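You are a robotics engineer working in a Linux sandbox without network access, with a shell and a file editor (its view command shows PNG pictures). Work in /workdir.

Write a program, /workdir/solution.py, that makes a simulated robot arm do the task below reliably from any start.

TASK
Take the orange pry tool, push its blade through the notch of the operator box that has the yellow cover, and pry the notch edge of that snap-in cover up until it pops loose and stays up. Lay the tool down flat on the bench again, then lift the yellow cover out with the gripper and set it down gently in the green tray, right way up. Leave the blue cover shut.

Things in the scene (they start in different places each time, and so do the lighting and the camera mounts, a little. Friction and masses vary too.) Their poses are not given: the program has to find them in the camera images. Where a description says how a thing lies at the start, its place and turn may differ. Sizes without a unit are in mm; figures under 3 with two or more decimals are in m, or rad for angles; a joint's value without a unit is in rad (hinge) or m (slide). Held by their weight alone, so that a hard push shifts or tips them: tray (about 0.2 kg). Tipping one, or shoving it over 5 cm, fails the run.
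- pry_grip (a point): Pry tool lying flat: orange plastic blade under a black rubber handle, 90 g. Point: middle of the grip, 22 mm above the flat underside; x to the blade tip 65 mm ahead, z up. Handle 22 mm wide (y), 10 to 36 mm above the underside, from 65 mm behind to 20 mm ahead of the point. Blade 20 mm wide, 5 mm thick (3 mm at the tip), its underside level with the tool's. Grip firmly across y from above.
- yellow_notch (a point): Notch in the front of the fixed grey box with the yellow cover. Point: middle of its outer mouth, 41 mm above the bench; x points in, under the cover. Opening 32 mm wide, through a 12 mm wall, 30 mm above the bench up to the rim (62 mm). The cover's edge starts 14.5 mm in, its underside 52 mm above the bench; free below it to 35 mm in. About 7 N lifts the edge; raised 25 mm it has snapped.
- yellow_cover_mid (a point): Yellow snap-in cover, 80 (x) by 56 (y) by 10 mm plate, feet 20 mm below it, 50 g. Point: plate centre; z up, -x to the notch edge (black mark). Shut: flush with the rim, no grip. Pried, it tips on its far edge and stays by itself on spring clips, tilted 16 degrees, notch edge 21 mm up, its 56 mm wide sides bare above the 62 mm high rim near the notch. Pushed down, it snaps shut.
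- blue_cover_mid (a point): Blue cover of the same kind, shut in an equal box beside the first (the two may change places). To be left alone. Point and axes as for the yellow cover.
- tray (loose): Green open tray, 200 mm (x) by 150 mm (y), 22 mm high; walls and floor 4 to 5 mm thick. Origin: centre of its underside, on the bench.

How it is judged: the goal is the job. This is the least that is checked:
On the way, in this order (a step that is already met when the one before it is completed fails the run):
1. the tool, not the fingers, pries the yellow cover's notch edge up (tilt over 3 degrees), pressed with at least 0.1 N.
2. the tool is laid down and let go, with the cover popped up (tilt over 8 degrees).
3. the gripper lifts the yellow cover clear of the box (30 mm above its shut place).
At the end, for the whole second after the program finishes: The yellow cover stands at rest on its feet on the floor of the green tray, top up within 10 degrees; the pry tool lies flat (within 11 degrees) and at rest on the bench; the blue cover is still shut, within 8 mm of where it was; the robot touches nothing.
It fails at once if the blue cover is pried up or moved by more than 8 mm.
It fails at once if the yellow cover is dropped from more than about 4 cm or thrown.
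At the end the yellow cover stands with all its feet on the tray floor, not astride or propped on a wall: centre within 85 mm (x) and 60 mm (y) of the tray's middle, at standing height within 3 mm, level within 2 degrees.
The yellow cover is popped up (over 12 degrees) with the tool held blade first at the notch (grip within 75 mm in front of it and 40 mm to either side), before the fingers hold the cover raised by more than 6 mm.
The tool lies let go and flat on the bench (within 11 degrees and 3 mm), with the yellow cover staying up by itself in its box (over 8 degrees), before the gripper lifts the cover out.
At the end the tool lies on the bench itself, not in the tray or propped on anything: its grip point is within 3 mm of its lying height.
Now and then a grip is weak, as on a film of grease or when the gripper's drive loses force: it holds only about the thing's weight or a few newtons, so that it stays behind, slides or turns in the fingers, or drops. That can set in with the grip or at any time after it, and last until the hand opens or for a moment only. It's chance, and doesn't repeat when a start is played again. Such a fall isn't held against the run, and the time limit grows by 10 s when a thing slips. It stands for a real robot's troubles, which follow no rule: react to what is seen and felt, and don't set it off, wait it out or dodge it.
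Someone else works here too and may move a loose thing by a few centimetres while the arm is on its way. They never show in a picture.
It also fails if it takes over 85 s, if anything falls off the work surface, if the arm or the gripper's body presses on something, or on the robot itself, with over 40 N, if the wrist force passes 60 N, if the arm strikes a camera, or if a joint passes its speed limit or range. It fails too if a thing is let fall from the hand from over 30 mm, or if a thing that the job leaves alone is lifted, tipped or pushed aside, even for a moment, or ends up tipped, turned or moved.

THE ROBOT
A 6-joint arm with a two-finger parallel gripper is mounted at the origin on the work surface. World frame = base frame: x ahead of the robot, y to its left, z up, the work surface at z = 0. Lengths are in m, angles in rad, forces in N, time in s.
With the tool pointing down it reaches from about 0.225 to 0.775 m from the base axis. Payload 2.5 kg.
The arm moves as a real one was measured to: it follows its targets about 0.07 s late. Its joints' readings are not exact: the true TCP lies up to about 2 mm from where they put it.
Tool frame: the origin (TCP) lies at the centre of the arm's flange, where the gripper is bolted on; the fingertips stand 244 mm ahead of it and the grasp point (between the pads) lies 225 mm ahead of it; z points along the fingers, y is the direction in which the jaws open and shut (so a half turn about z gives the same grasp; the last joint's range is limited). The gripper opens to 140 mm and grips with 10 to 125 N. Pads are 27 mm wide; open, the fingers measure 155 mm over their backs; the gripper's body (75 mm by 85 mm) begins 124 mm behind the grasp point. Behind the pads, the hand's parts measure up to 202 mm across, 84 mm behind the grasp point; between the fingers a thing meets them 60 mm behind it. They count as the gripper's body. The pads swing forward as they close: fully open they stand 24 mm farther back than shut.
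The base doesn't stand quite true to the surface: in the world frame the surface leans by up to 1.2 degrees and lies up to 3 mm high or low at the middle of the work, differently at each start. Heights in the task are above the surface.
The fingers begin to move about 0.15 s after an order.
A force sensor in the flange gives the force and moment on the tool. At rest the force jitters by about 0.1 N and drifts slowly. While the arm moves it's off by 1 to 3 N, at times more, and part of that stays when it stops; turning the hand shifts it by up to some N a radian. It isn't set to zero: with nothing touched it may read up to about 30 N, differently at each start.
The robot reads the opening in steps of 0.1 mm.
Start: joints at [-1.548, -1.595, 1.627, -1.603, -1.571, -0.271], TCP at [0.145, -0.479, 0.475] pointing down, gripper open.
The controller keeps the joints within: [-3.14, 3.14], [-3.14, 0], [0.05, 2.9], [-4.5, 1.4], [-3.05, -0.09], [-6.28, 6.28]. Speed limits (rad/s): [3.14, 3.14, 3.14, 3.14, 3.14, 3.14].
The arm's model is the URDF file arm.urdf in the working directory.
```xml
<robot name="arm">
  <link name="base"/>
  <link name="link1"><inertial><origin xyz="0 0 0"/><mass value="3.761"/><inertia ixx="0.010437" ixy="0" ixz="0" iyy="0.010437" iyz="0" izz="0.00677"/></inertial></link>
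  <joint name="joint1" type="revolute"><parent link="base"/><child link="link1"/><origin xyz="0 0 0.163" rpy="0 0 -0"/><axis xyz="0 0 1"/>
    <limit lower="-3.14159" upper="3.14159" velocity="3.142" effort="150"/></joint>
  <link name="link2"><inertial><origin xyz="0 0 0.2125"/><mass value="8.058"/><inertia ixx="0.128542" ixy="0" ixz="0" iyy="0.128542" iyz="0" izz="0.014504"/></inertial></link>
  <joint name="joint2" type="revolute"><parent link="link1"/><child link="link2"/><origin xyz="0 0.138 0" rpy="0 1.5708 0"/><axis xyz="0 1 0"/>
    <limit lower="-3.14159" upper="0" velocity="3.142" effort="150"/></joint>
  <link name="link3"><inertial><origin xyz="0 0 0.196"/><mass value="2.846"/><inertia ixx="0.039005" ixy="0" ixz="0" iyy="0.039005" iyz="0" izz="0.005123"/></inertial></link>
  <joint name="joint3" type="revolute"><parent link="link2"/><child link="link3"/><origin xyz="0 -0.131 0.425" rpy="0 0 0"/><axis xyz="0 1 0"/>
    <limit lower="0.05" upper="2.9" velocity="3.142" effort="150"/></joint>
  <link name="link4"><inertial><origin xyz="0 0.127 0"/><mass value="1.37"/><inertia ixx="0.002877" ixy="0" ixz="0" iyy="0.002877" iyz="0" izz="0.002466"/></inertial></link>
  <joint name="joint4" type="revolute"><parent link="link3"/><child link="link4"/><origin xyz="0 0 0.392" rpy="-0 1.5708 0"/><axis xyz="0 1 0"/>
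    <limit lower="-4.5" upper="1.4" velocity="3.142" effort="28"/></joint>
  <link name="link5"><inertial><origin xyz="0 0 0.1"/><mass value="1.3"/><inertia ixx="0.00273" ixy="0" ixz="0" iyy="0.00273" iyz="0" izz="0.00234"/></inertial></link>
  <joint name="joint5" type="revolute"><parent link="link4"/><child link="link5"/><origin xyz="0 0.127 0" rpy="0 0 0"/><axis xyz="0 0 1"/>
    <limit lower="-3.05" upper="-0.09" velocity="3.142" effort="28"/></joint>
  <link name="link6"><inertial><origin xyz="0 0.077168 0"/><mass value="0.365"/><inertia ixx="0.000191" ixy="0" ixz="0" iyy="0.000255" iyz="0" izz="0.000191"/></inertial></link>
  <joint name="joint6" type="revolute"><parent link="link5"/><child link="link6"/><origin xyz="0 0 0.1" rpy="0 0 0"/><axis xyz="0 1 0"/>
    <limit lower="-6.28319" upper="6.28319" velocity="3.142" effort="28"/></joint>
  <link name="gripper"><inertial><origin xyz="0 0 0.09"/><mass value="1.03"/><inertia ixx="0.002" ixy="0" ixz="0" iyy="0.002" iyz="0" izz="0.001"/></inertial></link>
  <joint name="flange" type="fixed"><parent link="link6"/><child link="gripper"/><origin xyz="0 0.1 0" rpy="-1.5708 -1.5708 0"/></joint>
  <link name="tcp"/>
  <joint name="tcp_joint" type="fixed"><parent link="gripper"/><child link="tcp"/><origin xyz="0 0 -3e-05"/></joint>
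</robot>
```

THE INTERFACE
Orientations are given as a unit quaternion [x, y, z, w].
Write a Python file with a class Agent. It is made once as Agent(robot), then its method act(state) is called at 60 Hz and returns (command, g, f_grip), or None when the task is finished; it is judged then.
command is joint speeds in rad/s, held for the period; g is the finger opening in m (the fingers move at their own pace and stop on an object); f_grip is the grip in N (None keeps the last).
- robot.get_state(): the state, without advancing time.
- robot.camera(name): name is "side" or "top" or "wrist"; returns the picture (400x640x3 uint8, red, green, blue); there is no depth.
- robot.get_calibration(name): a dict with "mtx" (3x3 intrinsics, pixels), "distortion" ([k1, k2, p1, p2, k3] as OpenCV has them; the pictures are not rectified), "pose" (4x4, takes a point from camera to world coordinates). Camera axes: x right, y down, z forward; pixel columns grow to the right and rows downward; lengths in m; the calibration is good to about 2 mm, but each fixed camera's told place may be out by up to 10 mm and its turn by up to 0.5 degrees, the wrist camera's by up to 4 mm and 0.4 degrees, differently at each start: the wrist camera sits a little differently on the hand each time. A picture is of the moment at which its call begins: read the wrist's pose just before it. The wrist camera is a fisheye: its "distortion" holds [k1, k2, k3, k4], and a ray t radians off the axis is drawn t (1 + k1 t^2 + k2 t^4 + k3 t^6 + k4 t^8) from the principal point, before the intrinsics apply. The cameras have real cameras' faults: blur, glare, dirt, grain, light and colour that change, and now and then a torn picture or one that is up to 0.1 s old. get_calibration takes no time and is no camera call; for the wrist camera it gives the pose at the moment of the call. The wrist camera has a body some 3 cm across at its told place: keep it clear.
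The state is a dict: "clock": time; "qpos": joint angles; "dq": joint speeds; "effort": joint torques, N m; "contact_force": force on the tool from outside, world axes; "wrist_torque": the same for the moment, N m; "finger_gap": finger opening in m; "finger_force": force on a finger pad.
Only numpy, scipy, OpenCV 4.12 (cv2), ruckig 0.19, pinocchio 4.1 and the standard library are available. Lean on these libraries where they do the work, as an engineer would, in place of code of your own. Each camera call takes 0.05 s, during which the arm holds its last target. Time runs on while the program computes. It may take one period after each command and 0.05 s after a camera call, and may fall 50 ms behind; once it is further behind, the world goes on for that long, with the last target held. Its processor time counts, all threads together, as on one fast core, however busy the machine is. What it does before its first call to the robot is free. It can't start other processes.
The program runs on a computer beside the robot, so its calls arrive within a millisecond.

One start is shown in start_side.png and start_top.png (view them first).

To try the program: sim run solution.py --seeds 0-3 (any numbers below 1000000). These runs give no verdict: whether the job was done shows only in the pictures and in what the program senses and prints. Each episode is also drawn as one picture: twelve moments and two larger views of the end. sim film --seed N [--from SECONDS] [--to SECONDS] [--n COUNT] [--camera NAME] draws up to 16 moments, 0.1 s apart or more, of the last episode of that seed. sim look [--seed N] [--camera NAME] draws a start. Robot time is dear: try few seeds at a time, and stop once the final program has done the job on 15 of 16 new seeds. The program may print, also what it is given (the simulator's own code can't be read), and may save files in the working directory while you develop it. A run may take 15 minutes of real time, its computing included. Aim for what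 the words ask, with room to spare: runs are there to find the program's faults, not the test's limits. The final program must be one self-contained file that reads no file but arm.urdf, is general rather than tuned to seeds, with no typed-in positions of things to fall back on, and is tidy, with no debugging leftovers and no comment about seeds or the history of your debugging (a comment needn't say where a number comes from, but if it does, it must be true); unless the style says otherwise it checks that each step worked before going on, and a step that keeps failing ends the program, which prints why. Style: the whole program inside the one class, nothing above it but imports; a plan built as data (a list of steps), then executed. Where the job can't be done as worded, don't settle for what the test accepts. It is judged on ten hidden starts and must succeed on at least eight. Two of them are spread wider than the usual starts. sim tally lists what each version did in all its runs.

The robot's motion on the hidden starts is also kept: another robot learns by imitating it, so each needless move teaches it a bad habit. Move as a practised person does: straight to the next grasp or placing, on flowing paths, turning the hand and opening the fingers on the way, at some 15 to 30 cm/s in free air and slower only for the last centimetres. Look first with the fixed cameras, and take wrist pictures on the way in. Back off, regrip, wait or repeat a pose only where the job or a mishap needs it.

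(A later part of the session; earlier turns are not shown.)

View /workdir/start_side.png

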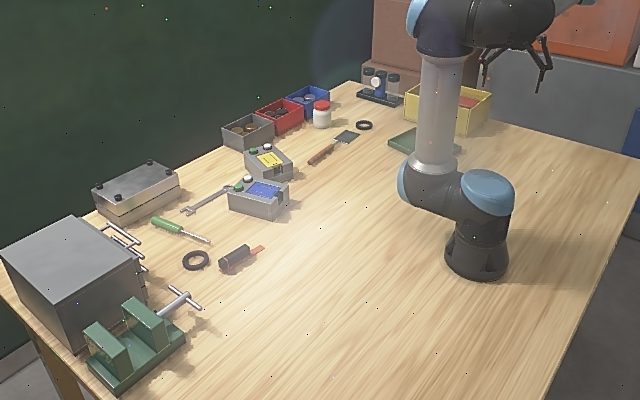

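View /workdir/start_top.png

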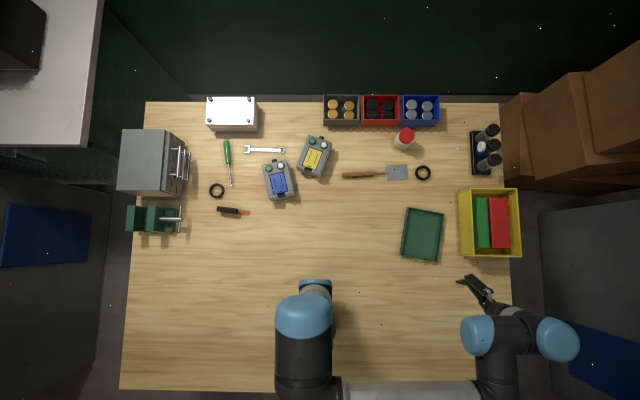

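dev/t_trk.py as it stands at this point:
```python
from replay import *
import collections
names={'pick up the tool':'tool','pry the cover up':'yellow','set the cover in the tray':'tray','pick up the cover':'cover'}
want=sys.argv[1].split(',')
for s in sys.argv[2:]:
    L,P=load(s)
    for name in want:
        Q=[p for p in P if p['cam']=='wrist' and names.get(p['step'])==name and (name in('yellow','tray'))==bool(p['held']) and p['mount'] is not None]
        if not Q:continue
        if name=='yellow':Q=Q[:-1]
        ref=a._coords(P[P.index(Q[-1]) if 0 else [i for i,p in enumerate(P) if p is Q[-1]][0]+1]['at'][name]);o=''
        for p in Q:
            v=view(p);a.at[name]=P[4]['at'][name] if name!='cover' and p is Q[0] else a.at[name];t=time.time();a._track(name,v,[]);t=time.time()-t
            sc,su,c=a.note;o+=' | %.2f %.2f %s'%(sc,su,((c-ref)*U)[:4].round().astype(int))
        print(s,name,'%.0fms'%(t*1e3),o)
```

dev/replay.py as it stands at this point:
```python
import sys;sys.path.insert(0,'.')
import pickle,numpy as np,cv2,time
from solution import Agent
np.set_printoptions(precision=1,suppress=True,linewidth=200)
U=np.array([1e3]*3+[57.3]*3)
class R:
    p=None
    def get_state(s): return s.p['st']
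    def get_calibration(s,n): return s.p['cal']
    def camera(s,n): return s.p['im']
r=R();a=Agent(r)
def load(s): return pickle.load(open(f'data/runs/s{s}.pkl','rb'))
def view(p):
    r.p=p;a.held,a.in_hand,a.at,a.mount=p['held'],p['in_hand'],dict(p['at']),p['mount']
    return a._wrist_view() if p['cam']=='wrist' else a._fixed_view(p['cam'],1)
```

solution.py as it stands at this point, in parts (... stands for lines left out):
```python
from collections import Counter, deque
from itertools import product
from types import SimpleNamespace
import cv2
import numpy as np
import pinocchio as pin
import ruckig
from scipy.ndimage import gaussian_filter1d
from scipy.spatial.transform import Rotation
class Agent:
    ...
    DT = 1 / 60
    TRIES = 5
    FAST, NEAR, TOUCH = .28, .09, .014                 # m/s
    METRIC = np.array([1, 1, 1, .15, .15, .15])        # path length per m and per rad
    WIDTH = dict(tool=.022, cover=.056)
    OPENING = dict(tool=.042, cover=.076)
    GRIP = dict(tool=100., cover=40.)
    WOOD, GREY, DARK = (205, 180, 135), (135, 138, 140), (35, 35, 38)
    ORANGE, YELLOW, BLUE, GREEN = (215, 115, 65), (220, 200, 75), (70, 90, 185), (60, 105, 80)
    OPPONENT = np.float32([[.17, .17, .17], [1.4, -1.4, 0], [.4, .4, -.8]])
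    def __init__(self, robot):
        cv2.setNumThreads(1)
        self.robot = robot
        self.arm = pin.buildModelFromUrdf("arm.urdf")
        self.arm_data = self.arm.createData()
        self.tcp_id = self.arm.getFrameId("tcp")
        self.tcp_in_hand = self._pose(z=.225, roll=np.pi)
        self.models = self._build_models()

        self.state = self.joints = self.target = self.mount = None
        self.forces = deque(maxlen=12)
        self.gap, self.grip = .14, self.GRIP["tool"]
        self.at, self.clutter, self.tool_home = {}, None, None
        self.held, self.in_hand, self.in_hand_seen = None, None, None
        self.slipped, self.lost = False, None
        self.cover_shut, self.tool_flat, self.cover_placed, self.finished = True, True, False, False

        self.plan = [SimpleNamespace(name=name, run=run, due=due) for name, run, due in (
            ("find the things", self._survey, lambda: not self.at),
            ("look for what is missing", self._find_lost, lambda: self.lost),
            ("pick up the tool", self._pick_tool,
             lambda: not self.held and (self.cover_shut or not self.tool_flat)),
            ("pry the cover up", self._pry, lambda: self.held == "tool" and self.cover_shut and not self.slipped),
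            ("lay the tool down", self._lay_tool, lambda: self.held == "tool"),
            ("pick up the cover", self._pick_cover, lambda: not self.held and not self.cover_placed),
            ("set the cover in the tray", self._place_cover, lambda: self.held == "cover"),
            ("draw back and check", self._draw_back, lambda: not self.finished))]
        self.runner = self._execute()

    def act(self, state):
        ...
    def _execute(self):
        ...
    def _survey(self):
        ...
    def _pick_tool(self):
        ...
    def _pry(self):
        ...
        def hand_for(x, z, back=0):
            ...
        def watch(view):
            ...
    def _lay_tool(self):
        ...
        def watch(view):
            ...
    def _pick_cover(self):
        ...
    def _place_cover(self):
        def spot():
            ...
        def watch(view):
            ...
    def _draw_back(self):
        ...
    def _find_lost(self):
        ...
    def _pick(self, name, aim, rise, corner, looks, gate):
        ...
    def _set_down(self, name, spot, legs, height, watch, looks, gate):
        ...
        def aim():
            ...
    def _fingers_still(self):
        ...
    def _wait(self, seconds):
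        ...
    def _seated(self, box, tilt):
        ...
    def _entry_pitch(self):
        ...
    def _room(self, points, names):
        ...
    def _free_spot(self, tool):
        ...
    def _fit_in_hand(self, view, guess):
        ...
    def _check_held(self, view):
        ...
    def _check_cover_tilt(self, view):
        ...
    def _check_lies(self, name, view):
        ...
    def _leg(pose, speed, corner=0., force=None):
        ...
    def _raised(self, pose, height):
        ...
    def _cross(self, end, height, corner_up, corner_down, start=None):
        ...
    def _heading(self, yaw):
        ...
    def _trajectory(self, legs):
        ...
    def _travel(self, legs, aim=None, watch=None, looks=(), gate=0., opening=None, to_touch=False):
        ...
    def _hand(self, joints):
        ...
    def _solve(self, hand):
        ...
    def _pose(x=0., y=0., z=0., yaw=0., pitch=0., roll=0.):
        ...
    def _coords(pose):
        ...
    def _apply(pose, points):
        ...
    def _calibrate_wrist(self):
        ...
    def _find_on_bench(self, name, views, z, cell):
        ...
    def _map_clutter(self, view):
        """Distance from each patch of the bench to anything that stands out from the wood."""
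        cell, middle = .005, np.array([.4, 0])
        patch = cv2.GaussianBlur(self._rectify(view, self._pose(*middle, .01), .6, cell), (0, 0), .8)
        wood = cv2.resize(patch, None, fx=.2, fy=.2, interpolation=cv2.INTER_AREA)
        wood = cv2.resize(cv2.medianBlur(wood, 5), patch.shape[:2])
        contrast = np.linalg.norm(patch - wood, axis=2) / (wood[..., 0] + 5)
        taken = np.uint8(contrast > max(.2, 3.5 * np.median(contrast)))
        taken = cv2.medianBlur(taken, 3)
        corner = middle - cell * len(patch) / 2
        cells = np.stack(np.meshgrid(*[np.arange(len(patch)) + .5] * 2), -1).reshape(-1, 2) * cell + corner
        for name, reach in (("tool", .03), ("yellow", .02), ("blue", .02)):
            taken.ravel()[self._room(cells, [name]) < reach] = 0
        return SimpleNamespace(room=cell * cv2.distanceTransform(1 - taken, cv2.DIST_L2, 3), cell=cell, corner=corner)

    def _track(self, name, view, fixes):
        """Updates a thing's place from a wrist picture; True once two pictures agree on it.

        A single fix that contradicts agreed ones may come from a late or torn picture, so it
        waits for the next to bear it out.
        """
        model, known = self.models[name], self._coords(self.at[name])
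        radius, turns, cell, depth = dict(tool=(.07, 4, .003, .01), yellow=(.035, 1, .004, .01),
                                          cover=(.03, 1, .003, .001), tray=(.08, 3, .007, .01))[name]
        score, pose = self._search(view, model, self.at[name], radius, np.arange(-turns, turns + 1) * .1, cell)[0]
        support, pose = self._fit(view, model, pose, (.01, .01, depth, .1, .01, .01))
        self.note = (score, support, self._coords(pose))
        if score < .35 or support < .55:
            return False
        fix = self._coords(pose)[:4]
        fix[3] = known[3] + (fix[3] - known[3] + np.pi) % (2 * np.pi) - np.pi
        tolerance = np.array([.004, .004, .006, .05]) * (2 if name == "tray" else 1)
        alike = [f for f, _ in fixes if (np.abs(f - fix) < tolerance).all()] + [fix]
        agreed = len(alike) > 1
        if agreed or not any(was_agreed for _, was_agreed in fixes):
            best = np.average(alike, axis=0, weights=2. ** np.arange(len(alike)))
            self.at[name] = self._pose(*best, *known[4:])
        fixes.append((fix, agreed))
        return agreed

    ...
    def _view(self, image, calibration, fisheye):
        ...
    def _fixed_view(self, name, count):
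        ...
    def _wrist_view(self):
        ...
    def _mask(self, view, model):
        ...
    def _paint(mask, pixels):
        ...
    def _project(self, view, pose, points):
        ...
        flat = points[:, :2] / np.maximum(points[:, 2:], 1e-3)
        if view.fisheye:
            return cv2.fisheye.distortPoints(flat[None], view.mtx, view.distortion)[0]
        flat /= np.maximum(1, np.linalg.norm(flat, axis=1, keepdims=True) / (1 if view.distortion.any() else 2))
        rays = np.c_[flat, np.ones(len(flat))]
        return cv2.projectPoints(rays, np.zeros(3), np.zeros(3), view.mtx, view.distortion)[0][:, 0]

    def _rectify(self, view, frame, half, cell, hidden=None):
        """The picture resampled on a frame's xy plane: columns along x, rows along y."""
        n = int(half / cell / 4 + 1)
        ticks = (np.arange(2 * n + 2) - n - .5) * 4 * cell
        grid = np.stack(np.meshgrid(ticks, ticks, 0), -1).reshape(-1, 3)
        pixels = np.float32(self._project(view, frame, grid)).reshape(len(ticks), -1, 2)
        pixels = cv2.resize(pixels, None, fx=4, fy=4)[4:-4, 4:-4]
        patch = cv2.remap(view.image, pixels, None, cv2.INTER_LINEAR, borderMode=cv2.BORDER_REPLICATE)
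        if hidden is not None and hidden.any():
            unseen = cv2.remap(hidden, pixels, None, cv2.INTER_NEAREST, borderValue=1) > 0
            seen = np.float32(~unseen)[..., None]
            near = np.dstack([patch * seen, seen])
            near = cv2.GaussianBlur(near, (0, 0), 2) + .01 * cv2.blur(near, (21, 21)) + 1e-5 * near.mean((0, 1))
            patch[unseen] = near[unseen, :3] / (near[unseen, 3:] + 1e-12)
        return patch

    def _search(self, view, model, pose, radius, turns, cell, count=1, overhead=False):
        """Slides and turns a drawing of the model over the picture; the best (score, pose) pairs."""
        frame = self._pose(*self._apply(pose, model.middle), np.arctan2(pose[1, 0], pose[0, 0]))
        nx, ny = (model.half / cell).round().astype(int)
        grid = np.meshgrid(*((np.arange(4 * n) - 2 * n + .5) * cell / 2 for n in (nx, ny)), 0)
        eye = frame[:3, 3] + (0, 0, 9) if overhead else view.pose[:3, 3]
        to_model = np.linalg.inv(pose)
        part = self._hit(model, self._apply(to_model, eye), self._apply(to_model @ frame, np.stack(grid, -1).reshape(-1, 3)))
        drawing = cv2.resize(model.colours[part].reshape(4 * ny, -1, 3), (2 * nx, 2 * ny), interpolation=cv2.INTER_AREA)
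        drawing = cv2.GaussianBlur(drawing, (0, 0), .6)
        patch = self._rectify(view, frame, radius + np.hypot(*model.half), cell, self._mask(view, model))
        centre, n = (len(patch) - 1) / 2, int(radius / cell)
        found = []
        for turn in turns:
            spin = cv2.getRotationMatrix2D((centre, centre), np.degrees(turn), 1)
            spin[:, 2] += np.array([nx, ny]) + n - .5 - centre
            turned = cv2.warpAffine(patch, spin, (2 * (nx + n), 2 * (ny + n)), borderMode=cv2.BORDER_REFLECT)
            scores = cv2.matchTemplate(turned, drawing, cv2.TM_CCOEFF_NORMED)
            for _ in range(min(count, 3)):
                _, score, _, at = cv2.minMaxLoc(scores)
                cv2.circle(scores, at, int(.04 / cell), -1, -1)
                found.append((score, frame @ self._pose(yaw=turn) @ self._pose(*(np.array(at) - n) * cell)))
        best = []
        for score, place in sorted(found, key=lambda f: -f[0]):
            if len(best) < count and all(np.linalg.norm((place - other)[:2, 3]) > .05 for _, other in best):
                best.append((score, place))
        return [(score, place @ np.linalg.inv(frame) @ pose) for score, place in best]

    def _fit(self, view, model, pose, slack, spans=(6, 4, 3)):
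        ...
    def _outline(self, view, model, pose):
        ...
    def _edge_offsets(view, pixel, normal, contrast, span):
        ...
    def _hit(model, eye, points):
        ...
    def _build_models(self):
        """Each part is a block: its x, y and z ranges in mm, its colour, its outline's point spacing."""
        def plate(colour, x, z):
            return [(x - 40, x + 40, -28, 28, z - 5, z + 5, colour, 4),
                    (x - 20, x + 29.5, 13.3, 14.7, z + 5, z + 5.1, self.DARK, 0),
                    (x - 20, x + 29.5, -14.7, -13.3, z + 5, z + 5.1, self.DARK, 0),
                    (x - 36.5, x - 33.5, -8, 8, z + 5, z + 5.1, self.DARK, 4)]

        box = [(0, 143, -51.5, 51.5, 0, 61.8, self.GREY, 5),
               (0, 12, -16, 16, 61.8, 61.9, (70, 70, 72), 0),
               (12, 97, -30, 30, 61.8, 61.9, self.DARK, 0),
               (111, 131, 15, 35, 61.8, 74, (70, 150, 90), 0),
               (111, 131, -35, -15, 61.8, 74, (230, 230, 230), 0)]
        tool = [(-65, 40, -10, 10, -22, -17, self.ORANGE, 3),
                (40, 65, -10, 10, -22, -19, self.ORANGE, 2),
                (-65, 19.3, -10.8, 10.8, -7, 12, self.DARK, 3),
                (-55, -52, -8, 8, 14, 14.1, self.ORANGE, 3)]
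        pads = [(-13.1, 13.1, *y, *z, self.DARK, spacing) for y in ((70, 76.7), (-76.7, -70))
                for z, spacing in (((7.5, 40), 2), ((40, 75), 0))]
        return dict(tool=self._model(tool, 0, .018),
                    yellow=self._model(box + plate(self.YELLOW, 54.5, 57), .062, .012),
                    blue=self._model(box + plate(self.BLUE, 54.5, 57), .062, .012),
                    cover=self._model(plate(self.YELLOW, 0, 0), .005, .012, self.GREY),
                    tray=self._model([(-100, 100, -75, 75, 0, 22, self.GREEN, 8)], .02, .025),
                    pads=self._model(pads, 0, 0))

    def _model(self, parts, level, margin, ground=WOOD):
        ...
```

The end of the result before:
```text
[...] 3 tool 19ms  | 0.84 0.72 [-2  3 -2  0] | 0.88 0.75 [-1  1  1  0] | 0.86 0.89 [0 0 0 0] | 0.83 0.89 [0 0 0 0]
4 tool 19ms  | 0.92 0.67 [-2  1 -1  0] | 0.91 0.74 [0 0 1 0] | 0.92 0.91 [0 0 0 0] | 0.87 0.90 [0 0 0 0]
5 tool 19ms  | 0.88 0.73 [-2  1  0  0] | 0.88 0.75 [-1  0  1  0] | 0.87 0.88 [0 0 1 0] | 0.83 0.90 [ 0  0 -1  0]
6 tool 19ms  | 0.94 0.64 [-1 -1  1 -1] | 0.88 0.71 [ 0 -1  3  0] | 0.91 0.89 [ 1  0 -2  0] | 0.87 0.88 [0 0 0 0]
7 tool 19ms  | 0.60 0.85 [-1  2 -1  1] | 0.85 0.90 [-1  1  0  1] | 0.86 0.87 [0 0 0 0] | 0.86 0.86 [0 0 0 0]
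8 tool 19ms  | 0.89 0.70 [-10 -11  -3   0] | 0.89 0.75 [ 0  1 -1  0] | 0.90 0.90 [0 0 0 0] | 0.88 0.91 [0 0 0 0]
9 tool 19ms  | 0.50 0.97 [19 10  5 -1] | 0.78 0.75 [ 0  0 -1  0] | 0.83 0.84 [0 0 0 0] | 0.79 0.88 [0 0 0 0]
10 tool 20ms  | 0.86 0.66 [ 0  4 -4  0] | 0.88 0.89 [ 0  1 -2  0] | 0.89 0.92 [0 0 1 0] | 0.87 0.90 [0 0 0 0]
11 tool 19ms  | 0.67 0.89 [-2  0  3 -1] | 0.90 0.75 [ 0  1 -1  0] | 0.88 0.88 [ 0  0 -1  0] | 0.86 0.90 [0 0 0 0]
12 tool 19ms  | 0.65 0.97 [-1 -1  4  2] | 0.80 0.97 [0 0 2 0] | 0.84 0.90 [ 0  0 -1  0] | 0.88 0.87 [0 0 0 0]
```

```bash
cd /workdir; python3 - <<'E'
s=open('solution.py').read()
a=s.index("    def _rectify(");b=s.index("    def _search(")
s=s[:a]+'''    def _rectify(self, view, frame, half, cell, hidden):
        """The picture resampled on a frame's xy plane, columns along x; a fourth channel is 1 where seen."""
        n = int(half / cell / 4 + 1)
        ticks = (np.arange(2 * n + 2) - n - .5) * 4 * cell
        grid = np.stack(np.meshgrid(ticks, ticks, 0), -1).reshape(-1, 3)
        pixels = np.float32(self._project(view, frame, grid)).reshape(len(ticks), -1, 2)
        pixels = cv2.resize(pixels, None, fx=4, fy=4)[4:-4, 4:-4]
        patch = cv2.remap(view.image, pixels, None, cv2.INTER_LINEAR, borderMode=cv2.BORDER_REPLICATE)
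        return np.dstack([patch, 1 - cv2.remap(hidden, pixels, None, cv2.INTER_NEAREST, borderValue=1)])

    @staticmethod
    def _correlate(patch, drawing, masked):
        """Normalised correlation of a drawing with a patch; if `masked`, over the seen pixels only."""
        if not masked:
            return cv2.matchTemplate(patch[..., :3].copy(), drawing, cv2.TM_CCOEFF_NORMED)
        rows, cols = drawing.shape[:2]
        seen = patch[..., 3].copy()
        image = patch[..., :3] * seen[..., None]

        def total(values):
            sums = cv2.integral(values)
            return sums[rows:, cols:] - sums[:-rows, cols:] - sums[rows:, :-cols] + sums[:-rows, :-cols]

        count, image_sum = total(seen) + 1e-3, total(image)
        drawn = cv2.split(np.dstack([drawing, (drawing ** 2).sum(2)]))
        drawn = np.dstack([cv2.matchTemplate(seen, channel, cv2.TM_CCORR) for channel in drawn])
        both = cv2.matchTemplate(image, drawing, cv2.TM_CCORR) - (image_sum * drawn[..., :3]).sum(2) / count
        image_spread = (total(image ** 2) - image_sum ** 2 / count[..., None]).sum(2)
        drawn_spread = drawn[..., 3] - (drawn[..., :3] ** 2).sum(2) / count
        scores = both / np.sqrt((image_spread.clip(0) + count) * (drawn_spread.clip(0) + count))
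        return scores * np.minimum(1, 4 * count / (rows * cols))

'''+s[b:]
s=s.replace("scores = cv2.matchTemplate(turned, drawing, cv2.TM_CCOEFF_NORMED)","scores = self._correlate(turned, drawing, view.fisheye)")
s=s.replace("patch = cv2.GaussianBlur(self._rectify(view, self._pose(*middle, .01), .6, cell), (0, 0), .8)","patch = self._rectify(view, self._pose(*middle, .01), .6, cell, view.hidden)\n        patch = cv2.GaussianBlur(patch[..., :3], (0, 0), .8)")
s=s.replace("box = [(0, 143, -51.5, 51.5, 0, 61.8, self.GREY, 5),","box = [(0, 143, -51.5, 51.5, 0, 61.7, self.GREY, 0),\n               (0, 143, -51.5, 51.5, 61.7, 61.8, self.GREY, 5),")
s=s.replace("tool=(.07, 4, .003, .01)","tool=(.07, 3, .004, .01)").replace("np.arange(-turns, turns + 1) * .1, cell)","np.arange(-turns, turns + 1) * .12, cell)")
open('solution.py','w').write(s)
E
python3 dev/t_trk.py tray $(seq 0 12);python3 dev/t_trk.py yellow $(seq 0 12); python3 dev/t_trk.py tool $(seq 0 12)
cat > dev/t_res.py <<'E'
from replay import *
import collections
for name,step,idx in (('yellow','pry the cover up',(1,2,3)),('tool','pick up the tool',(1,2,3))):
  for k in idx:
    R_=collections.defaultdict(list)
    for s in [0,1,2,3,4,5,6,7,8,9,10,12]:
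        L,P=load(s);Q=[p for p in P if p['step']==step];p=Q[k];v=view(p);m=a.models[name]
        su,pose=a._fit(v,m,Q[-1]['at'][name],(.01,.01,.01,.1,.01,.01))
        pt,px,n,c=a._outline(v,m,pose);off=a._edge_offsets(v,px,n,c,3)
        for q,o in zip(pt,off):
            i=np.argmin(np.abs(m.point-q).sum(1));t=m.tangent[i].argmax();q=(q*1000).round(1).tolist();q[t]='*';R_[tuple(q)].append(o)
    print(name,k)
    for key,o in R_.items():
        if len(o)>25:print('  ',key,len(o),'med %.2f mad %.2f'%(np.median(o),np.median(np.abs(o-np.median(o)))))
E
python3 dev/t_res.py
```

```text
0 tray 19ms  | 0.89 0.96 [ 1 -2 -1  0] | 0.85 1.00 [0 0 0 0] | 0.84 1.00 [0 0 0 0]
1 tray 28ms  | 0.95 0.96 [ 2 -1  0  0] | 0.93 1.00 [0 0 1 0] | 0.94 1.00 [ 0  0 -1  0]
2 tray 28ms  | 0.94 1.00 [ 0 -1  1  0] | 0.92 1.00 [0 0 1 0] | 0.91 1.00 [ 0  0 -1  0]
3 tray 27ms  | 0.90 0.82 [-1  3 31  0] | 0.95 1.00 [ 0 -1 -1  0] | 0.88 0.98 [0 0 0 0] | 0.88 0.95 [0 0 0 0]
4 tray 28ms  | 0.91 1.00 [ 1 -1  2  0] | 0.91 1.00 [0 0 0 0] | 0.87 1.00 [-1  0  0  0] | 0.87 1.00 [-1  0  0  0] | 0.87 1.00 [0 0 0 0]
5 tray 28ms  | 0.92 0.94 [1 0 1 0] | 0.94 0.98 [0 0 1 0] | 0.94 1.00 [0 0 0 0]
6 tray 24ms  | 0.93 0.98 [ 1 -1 -1  0] | 0.93 0.98 [0 1 1 0] | 0.95 1.00 [0 0 0 0] | 3.26 0.00 [-49 -70   0  -7] | 3.13 0.00 [-42 -63   0  -7] | 1.18 0.00 [-56 -64   0   7] | 0.93 1.00 [0 0 0 0] | 3.38 0.00 [-73 -41   0 -21]
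7 tray 29ms  | 0.91 0.91 [ 1 -2  1  0] | 0.92 1.00 [0 0 1 0] | 0.86 1.00 [0 0 0 0]
8 tray 29ms  | 0.89 0.65 [ 8 10 15 -2] | 0.94 0.86 [0 0 0 0] | 0.89 0.95 [0 0 0 0]
9 tray 29ms  | 4.42 0.00 [-56 -18   2 -14] | 1.05 1.00 [0 0 3 1] | 0.96 0.96 [-1  1  2  1]
10 tray 27ms  | 0.91 0.85 [ 1 -1  1  0] | 0.91 0.97 [0 0 1 0] | 0.89 0.95 [0 0 0 0]
12 tray 23ms  | 0.76 1.00 [ 3 -8 -8  0] | 0.88 0.98 [0 0 0 0] | 0.89 1.00 [0 0 0 0]
0 yellow 14ms  | 0.14 0.00 [49 26 -2 -8] | 0.86 1.00 [0 1 4 0] | 0.82 1.00 [-1  0  1  0] | 0.80 0.98 [-2  1  1  0]
1 yellow 15ms  | 0.86 0.86 [ 7 -4 -7  0] | 0.87 0.79 [ 4 -4 -7  0] | 0.88 0.89 [-1  0  1  0] | 0.89 1.00 [0 1 0 0]
2 yellow 14ms  | 0.86 0.81 [ 5  0 -4  0] | 0.90 1.00 [0 0 1 0] | 0.90 1.00 [-1  0  2  0] | 0.89 1.00 [-2  0  1  0]
3 yellow 15ms  | 0.89 0.86 [-7  7 11  0] | 0.89 0.90 [-2  0  4  0] | 0.88 0.98 [-3 -1  2 -1] | 0.84 1.00 [-3  0  2  0]
4 yellow 14ms  | 0.86 0.84 [ 5 -9 -7  0] | 0.87 0.67 [ 1 -3 -2  0] | 0.85 0.95 [-1  0  1 -1] | 0.86 1.00 [-1  1  0  0]
5 yellow 14ms  | 0.86 0.87 [ 4 -3 -4  0] | 0.87 0.74 [ 2 -3 -4 -1] | 0.87 0.92 [0 0 0 0] | 0.85 0.94 [0 1 0 0]
6 yellow 14ms  | 0.88 0.75 [-2  3  7  0] | 0.88 0.84 [-1 -3 -1  0] | 0.91 0.94 [-3 -1  2 -1] | 0.91 1.00 [-3  0  2  0]
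7 yellow 14ms  | 0.84 1.00 [0 2 6 1] | 0.86 0.97 [-2  1  4  0] | 0.86 1.00 [-3  0  3  0] | 0.85 1.00 [-3  1  2  0]
8 yellow 14ms  | 0.86 0.90 [ 4 -3 -3  0] | 0.87 0.81 [ 3 -4 -5  0] | 0.88 0.88 [-3  0  3 -1] | 0.85 1.00 [ 0  0 -1  0]
9 yellow 12ms  | 0.87 0.83 [2 0 0 1] | 0.89 0.98 [0 0 0 0] | 0.90 1.00 [0 0 0 0] | 0.88 1.00 [0 0 0 0]
10 yellow 12ms  | 0.84 0.92 [ 2 -1  0  1] | 0.86 0.92 [ 1 -2  0  0] | 0.90 1.00 [ 0  0  0 -1] | 0.88 1.00 [-1  1  0  0]
12 yellow 11ms  | 0.85 1.00 [0 1 5 0] | 0.86 0.98 [-1  1  4  0] | 0.88 0.99 [-3  1  4  0] | 0.88 1.00 [-3  2  3  0]
0 tool 14ms  | 5.79 0.74 [ 58 -52  -8  20] | 4.60 0.31 [-74 -48  17   7] | 3.71 0.27 [-71   4  11  -3] | 4.37 0.46 [-51  72 -11  10]
1 tool 14ms  | 0.90 0.72 [-1  2  0  0] | 1.60 0.32 [-23 -85 -13   7] | 1.55 0.49 [ 73 -45  14 -16] | 2.75 0.53 [ 80 -54  -5 -17]
2 tool 14ms  | 3.32 0.43 [-36 -36   7  14] | 3.06 0.46 [ 57 -64   9 354] | 2.77 0.46 [ 54 -30   7  18] | 2.49 0.61 [ 58 -50   3   6]
3 tool 14ms  | 0.85 0.70 [-2  3 -3  0] | 0.88 0.75 [-1  1  1  0] | 1.64 0.34 [  8 -82   3  16] | 1.24 0.32 [82 -6  0 25]
4 tool 14ms  | 2.09 0.33 [-11 -76 -19 -15] | 3.12 0.28 [  3 -61 -19  -9] | 5.68 0.23 [ 69  31   5 -24] | 6.13 0.31 [ 63  33   1 -24]
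5 tool 14ms  | 0.86 0.73 [-2  1  0  0] | 0.90 0.75 [-1  0  1  0] | 0.92 0.88 [0 0 1 0] | 1.30 0.39 [  7 -58   0  16]
6 tool 14ms  | 1.12 0.41 [ 48 -75  10 -15] | 3.60 0.32 [  77  -54  -10 -349] | 1.92 0.60 [  47  -50   30 -355] | 2.06 0.43 [  31  -36   41 -350]
7 tool 20ms  | 1.62 0.77 [-36 -48 -18 -33] | 1.34 0.27 [-60 -28   4   5] | 1.68 0.28 [ 1 68  7  7] | 2.29 0.31 [-81   1 -25  -8]
8 tool 29ms  | 1.18 0.38 [-33 -99  14   1] | 2.27 0.35 [-42 -87 -20 -14] | 3.96 0.44 [-46 -90 -28 -15] | 3.56 0.36 [-39 -86 -18  -8]
9 tool 26ms  | 4.81 0.00 [28 46  6 13] | 2.53 0.40 [ 45 -30  -1  17] | 2.34 0.35 [ 85  -7  -1 -21] | 1.41 0.36 [-60  39 -10   6]
10 tool 17ms  | 0.87 0.66 [ 0  4 -4  0] | 1.78 0.28 [ 19 -71   0   5] | 3.40 0.29 [-55  58  -4 -14] | 3.11 0.21 [-53  56  24 -17]
11 tool 15ms  | 2.27 0.00 [-30  21   9  20] | 6.38 0.37 [34 78  5 -6] | 9.13 0.27 [ 47  87  -4 -10] | 9.45 0.36 [44 82  8 -6]
12 tool 16ms  | 1.09 0.97 [-1  0  3  1] | 0.98 0.98 [0 0 2 1] | 0.96 0.90 [ 0  0 -1  0] | 1.18 0.35 [-14 -79  -9  -4]
yellow 1
   ('*', -51.5, 61.8) 289 med 0.15 mad 0.23
   ('*', -28.0, 62.0) 234 med -0.12 mad 0.19
   (18.0, '*', 62.0) 44 med 0.21 mad 0.08
   (21.0, '*', 62.1) 44 med 0.32 mad 0.14
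   (143.0, '*', 61.8) 145 med 0.64 mad 0.90
   (94.5, '*', 62.0) 150 med -0.31 mad 0.27
   ('*', 51.5, 61.8) 55 med 0.25 mad 0.09
yellow 2
   ('*', -51.5, 61.8) 306 med 0.10 mad 0.27
   ('*', 51.5, 61.8) 282 med 0.26 mad 0.20
   ('*', -28.0, 62.0) 240 med -0.04 mad 0.25
   (94.5, '*', 62.0) 168 med -0.30 mad 0.17
   (18.0, '*', 62.0) 44 med -0.07 mad 0.27
   (21.0, '*', 62.1) 44 med 0.49 mad 0.33
   ('*', 28.0, 52.0) 79 med -0.27 mad 0.37
   ('*', 28.0, 62.0) 40 med -0.28 mad 0.07
yellow 3
   ('*', -51.5, 61.8) 258 med 0.43 mad 0.17
   ('*', 51.5, 61.8) 248 med 0.44 mad 0.10
   ('*', -28.0, 62.0) 240 med -0.38 mad 0.11
   ('*', 28.0, 62.0) 240 med -0.41 mad 0.13
   (94.5, '*', 62.0) 168 med -0.52 mad 0.11
   (18.0, '*', 62.0) 44 med -0.10 mad 0.18
   (21.0, '*', 62.1) 44 med 0.55 mad 0.27
tool 1
   ('*', -10.0, -17.0) 66 med -0.14 mad 0.12
   ('*', 10.0, -22.0) 386 med 0.17 mad 0.67
   ('*', -10.0, -19.0) 108 med -0.01 mad 0.09
   (65.0, '*', -22.0) 70 med -0.01 mad 0.07
   ('*', -10.8, 12.0) 209 med -0.20 mad 0.14
   ('*', 10.8, -7.0) 232 med -0.28 mad 0.20
   (19.3, '*', -7.0) 79 med -0.06 mad 0.30
   (-65.0, '*', 12.0) 29 med 0.55 mad 0.37
   (19.3, -10.8, '*') 54 med -1.44 mad 0.16
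   (-52.0, '*', 14.0) 29 med 1.56 mad 0.26
   (65.0, '*', -19.0) 50 med 0.08 mad 0.07
   (-65.0, 10.8, '*') 31 med -0.52 mad 0.19
   ('*', -10.0, -22.0) 57 med -0.03 mad 0.08
   ('*', 10.0, -19.0) 36 med 0.11 mad 0.11
   ('*', -10.8, -7.0) 32 med 0.07 mad 0.07
   ('*', 10.8, 12.0) 44 med -0.08 mad 0.08
tool 2
   ('*', -10.0, -17.0) 91 med 0.02 mad 0.10
   ('*', 10.0, -22.0) 239 med 0.04 mad 0.20
   ('*', -10.0, -19.0) 144 med 0.08 mad 0.09
   (65.0, '*', -22.0) 110 med 0.14 mad 0.10
   ('*', -10.8, 12.0) 336 med 0.01 mad 0.14
   ('*', 10.8, -7.0) 312 med 0.00 mad 0.13
   (19.3, '*', -7.0) 77 med -0.03 mad 0.20
   (-65.0, '*', 12.0) 73 med 0.78 mad 0.20
   (19.3, -10.8, '*') 66 med -1.26 mad 0.21
   (-52.0, '*', 14.0) 58 med 1.48 mad 0.15
   (-55.0, '*', 14.1) 58 med -0.32 mad 0.10
   (-65.0, 10.8, '*') 41 med -0.14 mad 0.16
tool 3
   ('*', -10.0, -17.0) 95 med -0.01 mad 0.10
   ('*', 10.0, -22.0) 239 med 0.03 mad 0.13
   ('*', -10.0, -19.0) 144 med 0.11 mad 0.12
   (65.0, '*', -22.0) 110 med 0.13 mad 0.06
   ('*', -10.8, 12.0) 336 med 0.05 mad 0.13
   ('*', 10.8, -7.0) 288 med 0.05 mad 0.12
   (19.3, '*', -7.0) 77 med -0.08 mad 0.29
   (-65.0, '*', 12.0) 48 med 1.31 mad 0.26
   (19.3, -10.8, '*') 66 med -1.44 mad 0.18
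   (-52.0, '*', 14.0) 54 med 1.10 mad 0.07
   (-55.0, '*', 14.1) 49 med -0.29 mad 0.09
```

```bash
cd /workdir; python3 - <<'E'
s=open('solution.py').read()
def rep(a,b):
    global s
    assert s.count(a)==1,(s.count(a),a)
    s=s.replace(a,b)
def between(a,b,new):
    global s
    i=s.index(a);j=s.index(b,i);s=s[:i]+new+s[j:]
rep("(total(image ** 2) - image_sum","(total(image * patch[..., :3]) - image_sum")
rep("(0, 143, -51.5, 51.5, 0, 61.7,","(0, 143.5, -52, 52, 0, 61.7,");rep("(0, 143, -51.5, 51.5, 61.7,","(0, 143.5, -52, 52, 61.7,")
rep("(x - 40, x + 40, -28, 28, z - 5","(x - 39.7, x + 39.7, -27.7, 27.7, z - 5");rep("(x - 36.5, x - 33.5,","(x - 36.4, x - 33.1,")
rep("-10.8, 10.8, -7, 12, self.DARK","-10.8, 10.8, -7, 13.5, self.DARK");rep("(-55, -52, -8, 8, 14, 14.1,","(-54.6, -50.8, -8, 8, 14, 14.1,")
open('solution.py','w').write(s)
E
python3 dev/t_trk.py tray $(seq 0 12);python3 dev/t_trk.py yellow $(seq 0 12); python3 dev/t_trk.py tool $(seq 0 12);python3 dev/t_trk.py cover $(seq 0 12); python3 dev/t_res.py | head -32
cat > dev/t_z.py <<'E'
from replay import *
for s in sys.argv[1:]:
    L,P=load(s)
    Q=[p for p in P if p['step']=='pry the cover up']
    if len(Q)<4:continue
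    T=[p for p in P if p['step']=='pick up the tool'];zt=[];zb=[]
    for p in [p for p in T if not p['held']][-2:]:v=view(p);a._track('tool',v,[]);zt.append(a.note[2][2])
    for p in Q[-3:-1]:v=view(p);a._track('yellow',v,[]);zb.append(a.note[2][2])
    g=T[-1];H=a._hand(g['st']['qpos']);tool=g['at']['tool'].copy();tool[2,3]=np.mean(zt);ih=np.linalg.inv(H)@tool
    S=[l for l in L if l['step']=='pry the cover up'][-100:];F=np.array([l['contact_force'][2] for l in S]);k=np.argmax(F<np.median(F[:15])-2)
    tip=a._apply(S[k]['hand']@ih,np.array([.065,0,-.019]))
    lay=[p for p in P if p['step']=='lay the tool down'][-1];und=(a._hand(lay['st']['qpos'])@ih)[2,3]-.022
    print(s,'tip top at contact - box z (52 expected) %.1f'%((tip[2]-np.mean(zb))*1e3),'lay - box z %.1f'%((und-np.mean(zb))*1e3), 'peak %.1f'%(np.median(F[:15])-F.min()))
E
python3 dev/t_z.py $(seq 0 12)
```

```text
0 tray 19ms  | 0.88 0.97 [ 1 -2 -2  0] | 0.83 1.00 [0 0 0 0] | 0.83 1.00 [0 0 0 0]
1 tray 19ms  | 0.95 0.96 [ 2 -1  0  0] | 0.93 1.00 [0 0 1 0] | 0.94 1.00 [ 0  0 -1  0]
2 tray 19ms  | 0.94 1.00 [ 0 -1  1  0] | 0.89 1.00 [0 0 2 0] | 0.91 1.00 [ 0  0 -1  0]
3 tray 19ms  | 0.89 1.00 [ 1 -1  0  0] | 0.90 1.00 [ 0  0 -1  0] | 0.88 0.98 [0 0 0 0] | 0.88 0.95 [0 0 0 0]
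4 tray 23ms  | 0.91 1.00 [1 0 2 0] | 0.89 1.00 [0 0 0 0] | 0.87 1.00 [-1  0  0  0] | 0.87 1.00 [-1  0  0  0] | 0.87 1.00 [0 0 0 0]
5 tray 25ms  | 0.92 0.94 [1 0 1 0] | 0.94 0.98 [0 0 1 0] | 0.94 1.00 [0 0 0 0]
6 tray 25ms  | 0.93 0.98 [ 1 -1 -1  0] | 0.87 0.98 [0 1 1 0] | 0.91 1.00 [0 0 0 0] | 0.93 1.00 [1 0 0 0] | 0.93 1.00 [1 0 0 0] | 0.93 1.00 [0 0 0 0] | 0.91 1.00 [0 0 0 0] | 0.93 1.00 [0 0 0 0]
7 tray 24ms  | 0.91 0.91 [ 1 -2  1  0] | 0.88 1.00 [0 0 1 0] | 0.86 1.00 [0 0 0 0]
8 tray 23ms  | 0.88 0.57 [ 7  9 13 -3] | 0.90 0.86 [0 0 0 0] | 0.89 0.95 [0 0 0 0]
9 tray 23ms  | 0.94 0.94 [0 0 2 1] | 0.93 1.00 [0 0 3 1] | 0.92 0.96 [-1  1  2  1]
10 tray 23ms  | 0.91 0.85 [ 1 -1  1  0] | 0.91 0.97 [0 0 1 0] | 0.89 0.95 [0 0 0 0]
12 tray 21ms  | 0.75 1.00 [ 3 -8 -8  0] | 0.86 0.98 [0 0 0 0] | 0.89 1.00 [0 0 0 0]
0 yellow 13ms  | 0.05 0.00 [42 29 -2 -8] | 0.83 1.00 [0 0 0 0] | 0.80 1.00 [-1  0  0  0] | 0.80 1.00 [-2  1  1  0]
1 yellow 13ms  | 0.86 0.82 [ 5 -3 -4  1] | 0.86 0.74 [ 3 -5 -7  0] | 0.87 0.91 [ 0 -1  0  0] | 0.89 1.00 [ 0  0 -1  0]
2 yellow 11ms  | 0.85 0.67 [ 4  0 -3  0] | 0.89 1.00 [0 0 0 0] | 0.89 1.00 [-1  0  1  0] | 0.89 1.00 [-2  0  0  0]
3 yellow 14ms  | 0.88 0.88 [-2  2  5  0] | 0.88 0.92 [-3  0  4  0] | 0.88 0.98 [-2 -1  1 -1] | 0.83 1.00 [-3  0  1  0]
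4 yellow 11ms  | 0.86 0.83 [ 6 -9 -7  1] | 0.86 0.66 [ 1 -4 -3  1] | 0.85 0.98 [ 0  0  0 -1] | 0.85 1.00 [ 0  1 -1  0]
5 yellow 11ms  | 0.86 0.88 [ 4 -4 -4  0] | 0.86 0.68 [ 2 -3 -3 -1] | 0.86 0.90 [ 0 -1 -1  0] | 0.84 0.92 [0 0 0 0]
6 yellow 13ms  | 0.88 0.74 [ 1 -2  2  1] | 0.88 0.84 [-1 -3 -1  0] | 0.91 0.93 [-3 -1  2 -1] | 0.89 1.00 [-3  0  1  0]
7 yellow 15ms  | 0.82 1.00 [0 2 6 1] | 0.86 0.97 [-2  1  4  0] | 0.85 1.00 [-3  0  2  0] | 0.84 1.00 [-3  1  2  0]
8 yellow 13ms  | 0.85 0.89 [ 4 -2 -2  0] | 0.86 0.84 [ 2 -4 -4  0] | 0.87 0.86 [-1 -1  0 -1] | 0.85 1.00 [ 0  0 -1  0]
9 yellow 12ms  | 0.87 0.84 [2 0 0 1] | 0.88 0.98 [0 0 0 0] | 0.90 0.99 [0 0 0 0] | 0.88 1.00 [0 0 0 0]
10 yellow 11ms  | 0.83 0.92 [ 2 -1  1  1] | 0.86 0.95 [ 1 -1  0  0] | 0.89 1.00 [ 0  0 -1  0] | 0.87 1.00 [0 1 0 0]
12 yellow 14ms  | 0.84 1.00 [ 0 -1  2  0] | 0.86 0.98 [-1  1  4  0] | 0.86 1.00 [-3  1  4  0] | 0.86 1.00 [-3  2  3  0]
0 tool 14ms  | 0.79 0.76 [ 0 -4  7 -1] | 0.79 0.78 [ 0 -1  1  0] | 0.84 0.83 [0 0 0 0] | 0.84 0.85 [0 0 0 0]
1 tool 16ms  | 0.90 0.70 [-1  2  0  0] | 0.90 0.85 [ 0  0 -1  0] | 0.88 0.96 [0 0 0 0] | 0.90 0.95 [0 0 1 0]
2 tool 13ms  | 0.74 0.89 [-18  10   2   0] | 0.83 0.78 [ 0  1 -1  0] | 0.91 0.95 [0 0 1 0] | 0.91 0.92 [0 0 2 0]
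3 tool 13ms  | 0.85 0.74 [-2  3 -2  0] | 0.89 0.75 [-1  1  1  0] | 0.90 0.94 [0 0 0 0] | 0.93 0.95 [0 0 1 0]
4 tool 14ms  | 0.92 0.68 [-2  0  0  0] | 0.94 0.74 [0 0 0 0] | 0.94 0.95 [0 0 0 0] | 0.95 0.95 [0 0 0 0]
5 tool 13ms  | 0.87 0.73 [-2  1  0  0] | 0.90 0.75 [-1  0  0  0] | 0.92 0.94 [0 0 1 0] | 0.94 0.94 [0 0 1 0]
6 tool 13ms  | 0.94 0.69 [-1 -1  1 -1] | 0.95 0.71 [ 0 -1  3  0] | 0.92 0.95 [ 0  0 -1  0] | 0.94 0.94 [0 0 0 0]
7 tool 13ms  | 0.93 0.87 [-1  2 -2  1] | 0.94 0.89 [-1  1 -1  1] | 0.90 0.95 [0 0 0 0] | 0.90 0.93 [0 0 2 0]
8 tool 13ms  | 0.90 0.72 [-10 -11  -2   0] | 0.88 0.76 [ 0  1 -1  0] | 0.91 0.94 [0 0 0 0] | 0.90 0.94 [0 0 0 0]
9 tool 13ms  | 0.95 0.97 [19 10  4 -1] | 0.90 0.77 [ 0  0 -1  0] | 0.91 0.91 [0 0 0 0] | 0.96 0.88 [0 0 0 0]
10 tool 14ms  | 0.87 0.69 [ 0  4 -4  1] | 0.89 0.93 [ 0  1 -2  0] | 0.88 0.95 [0 0 1 0] | 0.90 0.94 [0 0 1 0]
11 tool 14ms  | 0.95 0.89 [-2  1  1 -1] | 0.94 0.79 [ 0  1 -2  0] | 0.94 0.95 [0 0 0 0] | 0.95 0.95 [0 0 0 0]
12 tool 14ms  | 0.98 0.97 [-1  0  3  1] | 0.97 0.98 [0 0 2 1] | 0.96 0.92 [ 0  0 -2  0] | 0.96 0.93 [0 0 1 0]
0 cover 9ms  | 0.87 1.00 [0 0 0 0] | 0.88 0.99 [0 0 1 0]
1 cover 10ms  | 0.93 0.99 [0 0 0 0] | 0.93 0.92 [0 0 1 0]
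2 cover 10ms  | 0.92 1.00 [0 0 0 0] | 0.91 1.00 [0 0 1 0]
3 cover 9ms  | 0.87 0.95 [1 1 0 0] | 0.89 0.78 [-1  0  0  0]
4 cover 13ms  | 0.93 1.00 [0 0 1 0] | 0.93 0.99 [0 0 1 0]
5 cover 13ms  | 0.91 1.00 [0 0 0 0] | 0.88 1.00 [0 0 1 0]
6 cover 13ms  | 0.95 0.99 [0 1 0 0] | 0.91 0.96 [0 0 1 0]
7 cover 14ms  | 0.75 0.95 [1 1 0 0] | 0.83 0.84 [-1  0  1  0]
8 cover 12ms  | 0.93 1.00 [0 0 1 0] | 0.92 0.99 [0 0 1 0]
9 cover 11ms  | 0.91 0.97 [0 0 1 0] | 0.88 0.97 [0 0 0 0]
10 cover 9ms  | 0.93 1.00 [0 0 1 0] | 0.92 0.99 [0 0 1 0]
12 cover 9ms  | 0.92 0.97 [1 0 0 0] | 0.92 0.96 [0 0 1 0]
yellow 1
   ('*', -52.0, 61.8) 289 med -0.09 mad 0.20
   ('*', -27.7, 62.0) 223 med 0.12 mad 0.15
   (18.1, '*', 62.0) 44 med 0.18 mad 0.10
   (21.4, '*', 62.1) 44 med 0.14 mad 0.14
   (143.5, '*', 61.8) 145 med 0.45 mad 0.82
   (94.2, '*', 62.0) 140 med -0.02 mad 0.18
   ('*', 52.0, 61.8) 55 med -0.12 mad 0.09
yellow 2
   ('*', -52.0, 61.8) 305 med -0.19 mad 0.20
   ('*', 52.0, 61.8) 280 med -0.06 mad 0.17
   ('*', -27.7, 62.0) 228 med 0.30 mad 0.26
   (94.2, '*', 62.0) 156 med 0.01 mad 0.12
   (18.1, '*', 62.0) 44 med -0.09 mad 0.21
   (21.4, '*', 62.1) 44 med 0.24 mad 0.32
   ('*', 27.7, 52.0) 56 med 0.33 mad 0.34
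   ('*', 27.7, 62.0) 38 med 0.08 mad 0.07
yellow 3
   ('*', -52.0, 61.8) 257 med 0.02 mad 0.14
   ('*', 52.0, 61.8) 248 med 0.02 mad 0.10
   ('*', -27.7, 62.0) 228 med 0.02 mad 0.11
   ('*', 27.7, 62.0) 228 med 0.02 mad 0.14
   (94.2, '*', 62.0) 156 med -0.08 mad 0.13
   (18.1, '*', 62.0) 44 med -0.04 mad 0.12
   (21.4, '*', 62.1) 44 med 0.16 mad 0.19
tool 1
   ('*', -10.0, -17.0) 66 med -0.13 mad 0.11
   ('*', 10.0, -22.0) 386 med 0.16 mad 0.67
   ('*', -10.0, -19.0) 108 med 0.00 mad 0.10
   (65.0, '*', -22.0) 70 med -0.03 mad 0.09
   ('*', -10.8, 13.5) 205 med -0.30 mad 0.15
   ('*', 10.8, -7.0) 233 med -0.33 mad 0.22
0 tip top at contact - box z (52 expected) 51.1 lay - box z -2.2 peak 10.8
1 tip top at contact - box z (52 expected) 47.5 lay - box z -2.8 peak 11.9
2 tip top at contact - box z (52 expected) 48.6 lay - box z -4.6 peak 10.3
3 tip top at contact - box z (52 expected) 49.6 lay - box z -5.3 peak 10.2
4 tip top at contact - box z (52 expected) 47.9 lay - box z -2.9 peak 13.0
5 tip top at contact - box z (52 expected) 48.6 lay - box z -3.3 peak 10.5
6 tip top at contact - box z (52 expected) 49.0 lay - box z -0.6 peak 11.4
7 tip top at contact - box z (52 expected) 48.5 lay - box z -5.6 peak 9.8
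8 tip top at contact - box z (52 expected) 48.2 lay - box z -4.8 peak 10.1
9 tip top at contact - box z (52 expected) 38.5 lay - box z -3.2 peak 10.5
10 tip top at contact - box z (52 expected) 49.6 lay - box z -2.1 peak 10.6
12 tip top at contact - box z (52 expected) 45.1 lay - box z -8.2 peak 12.0
```

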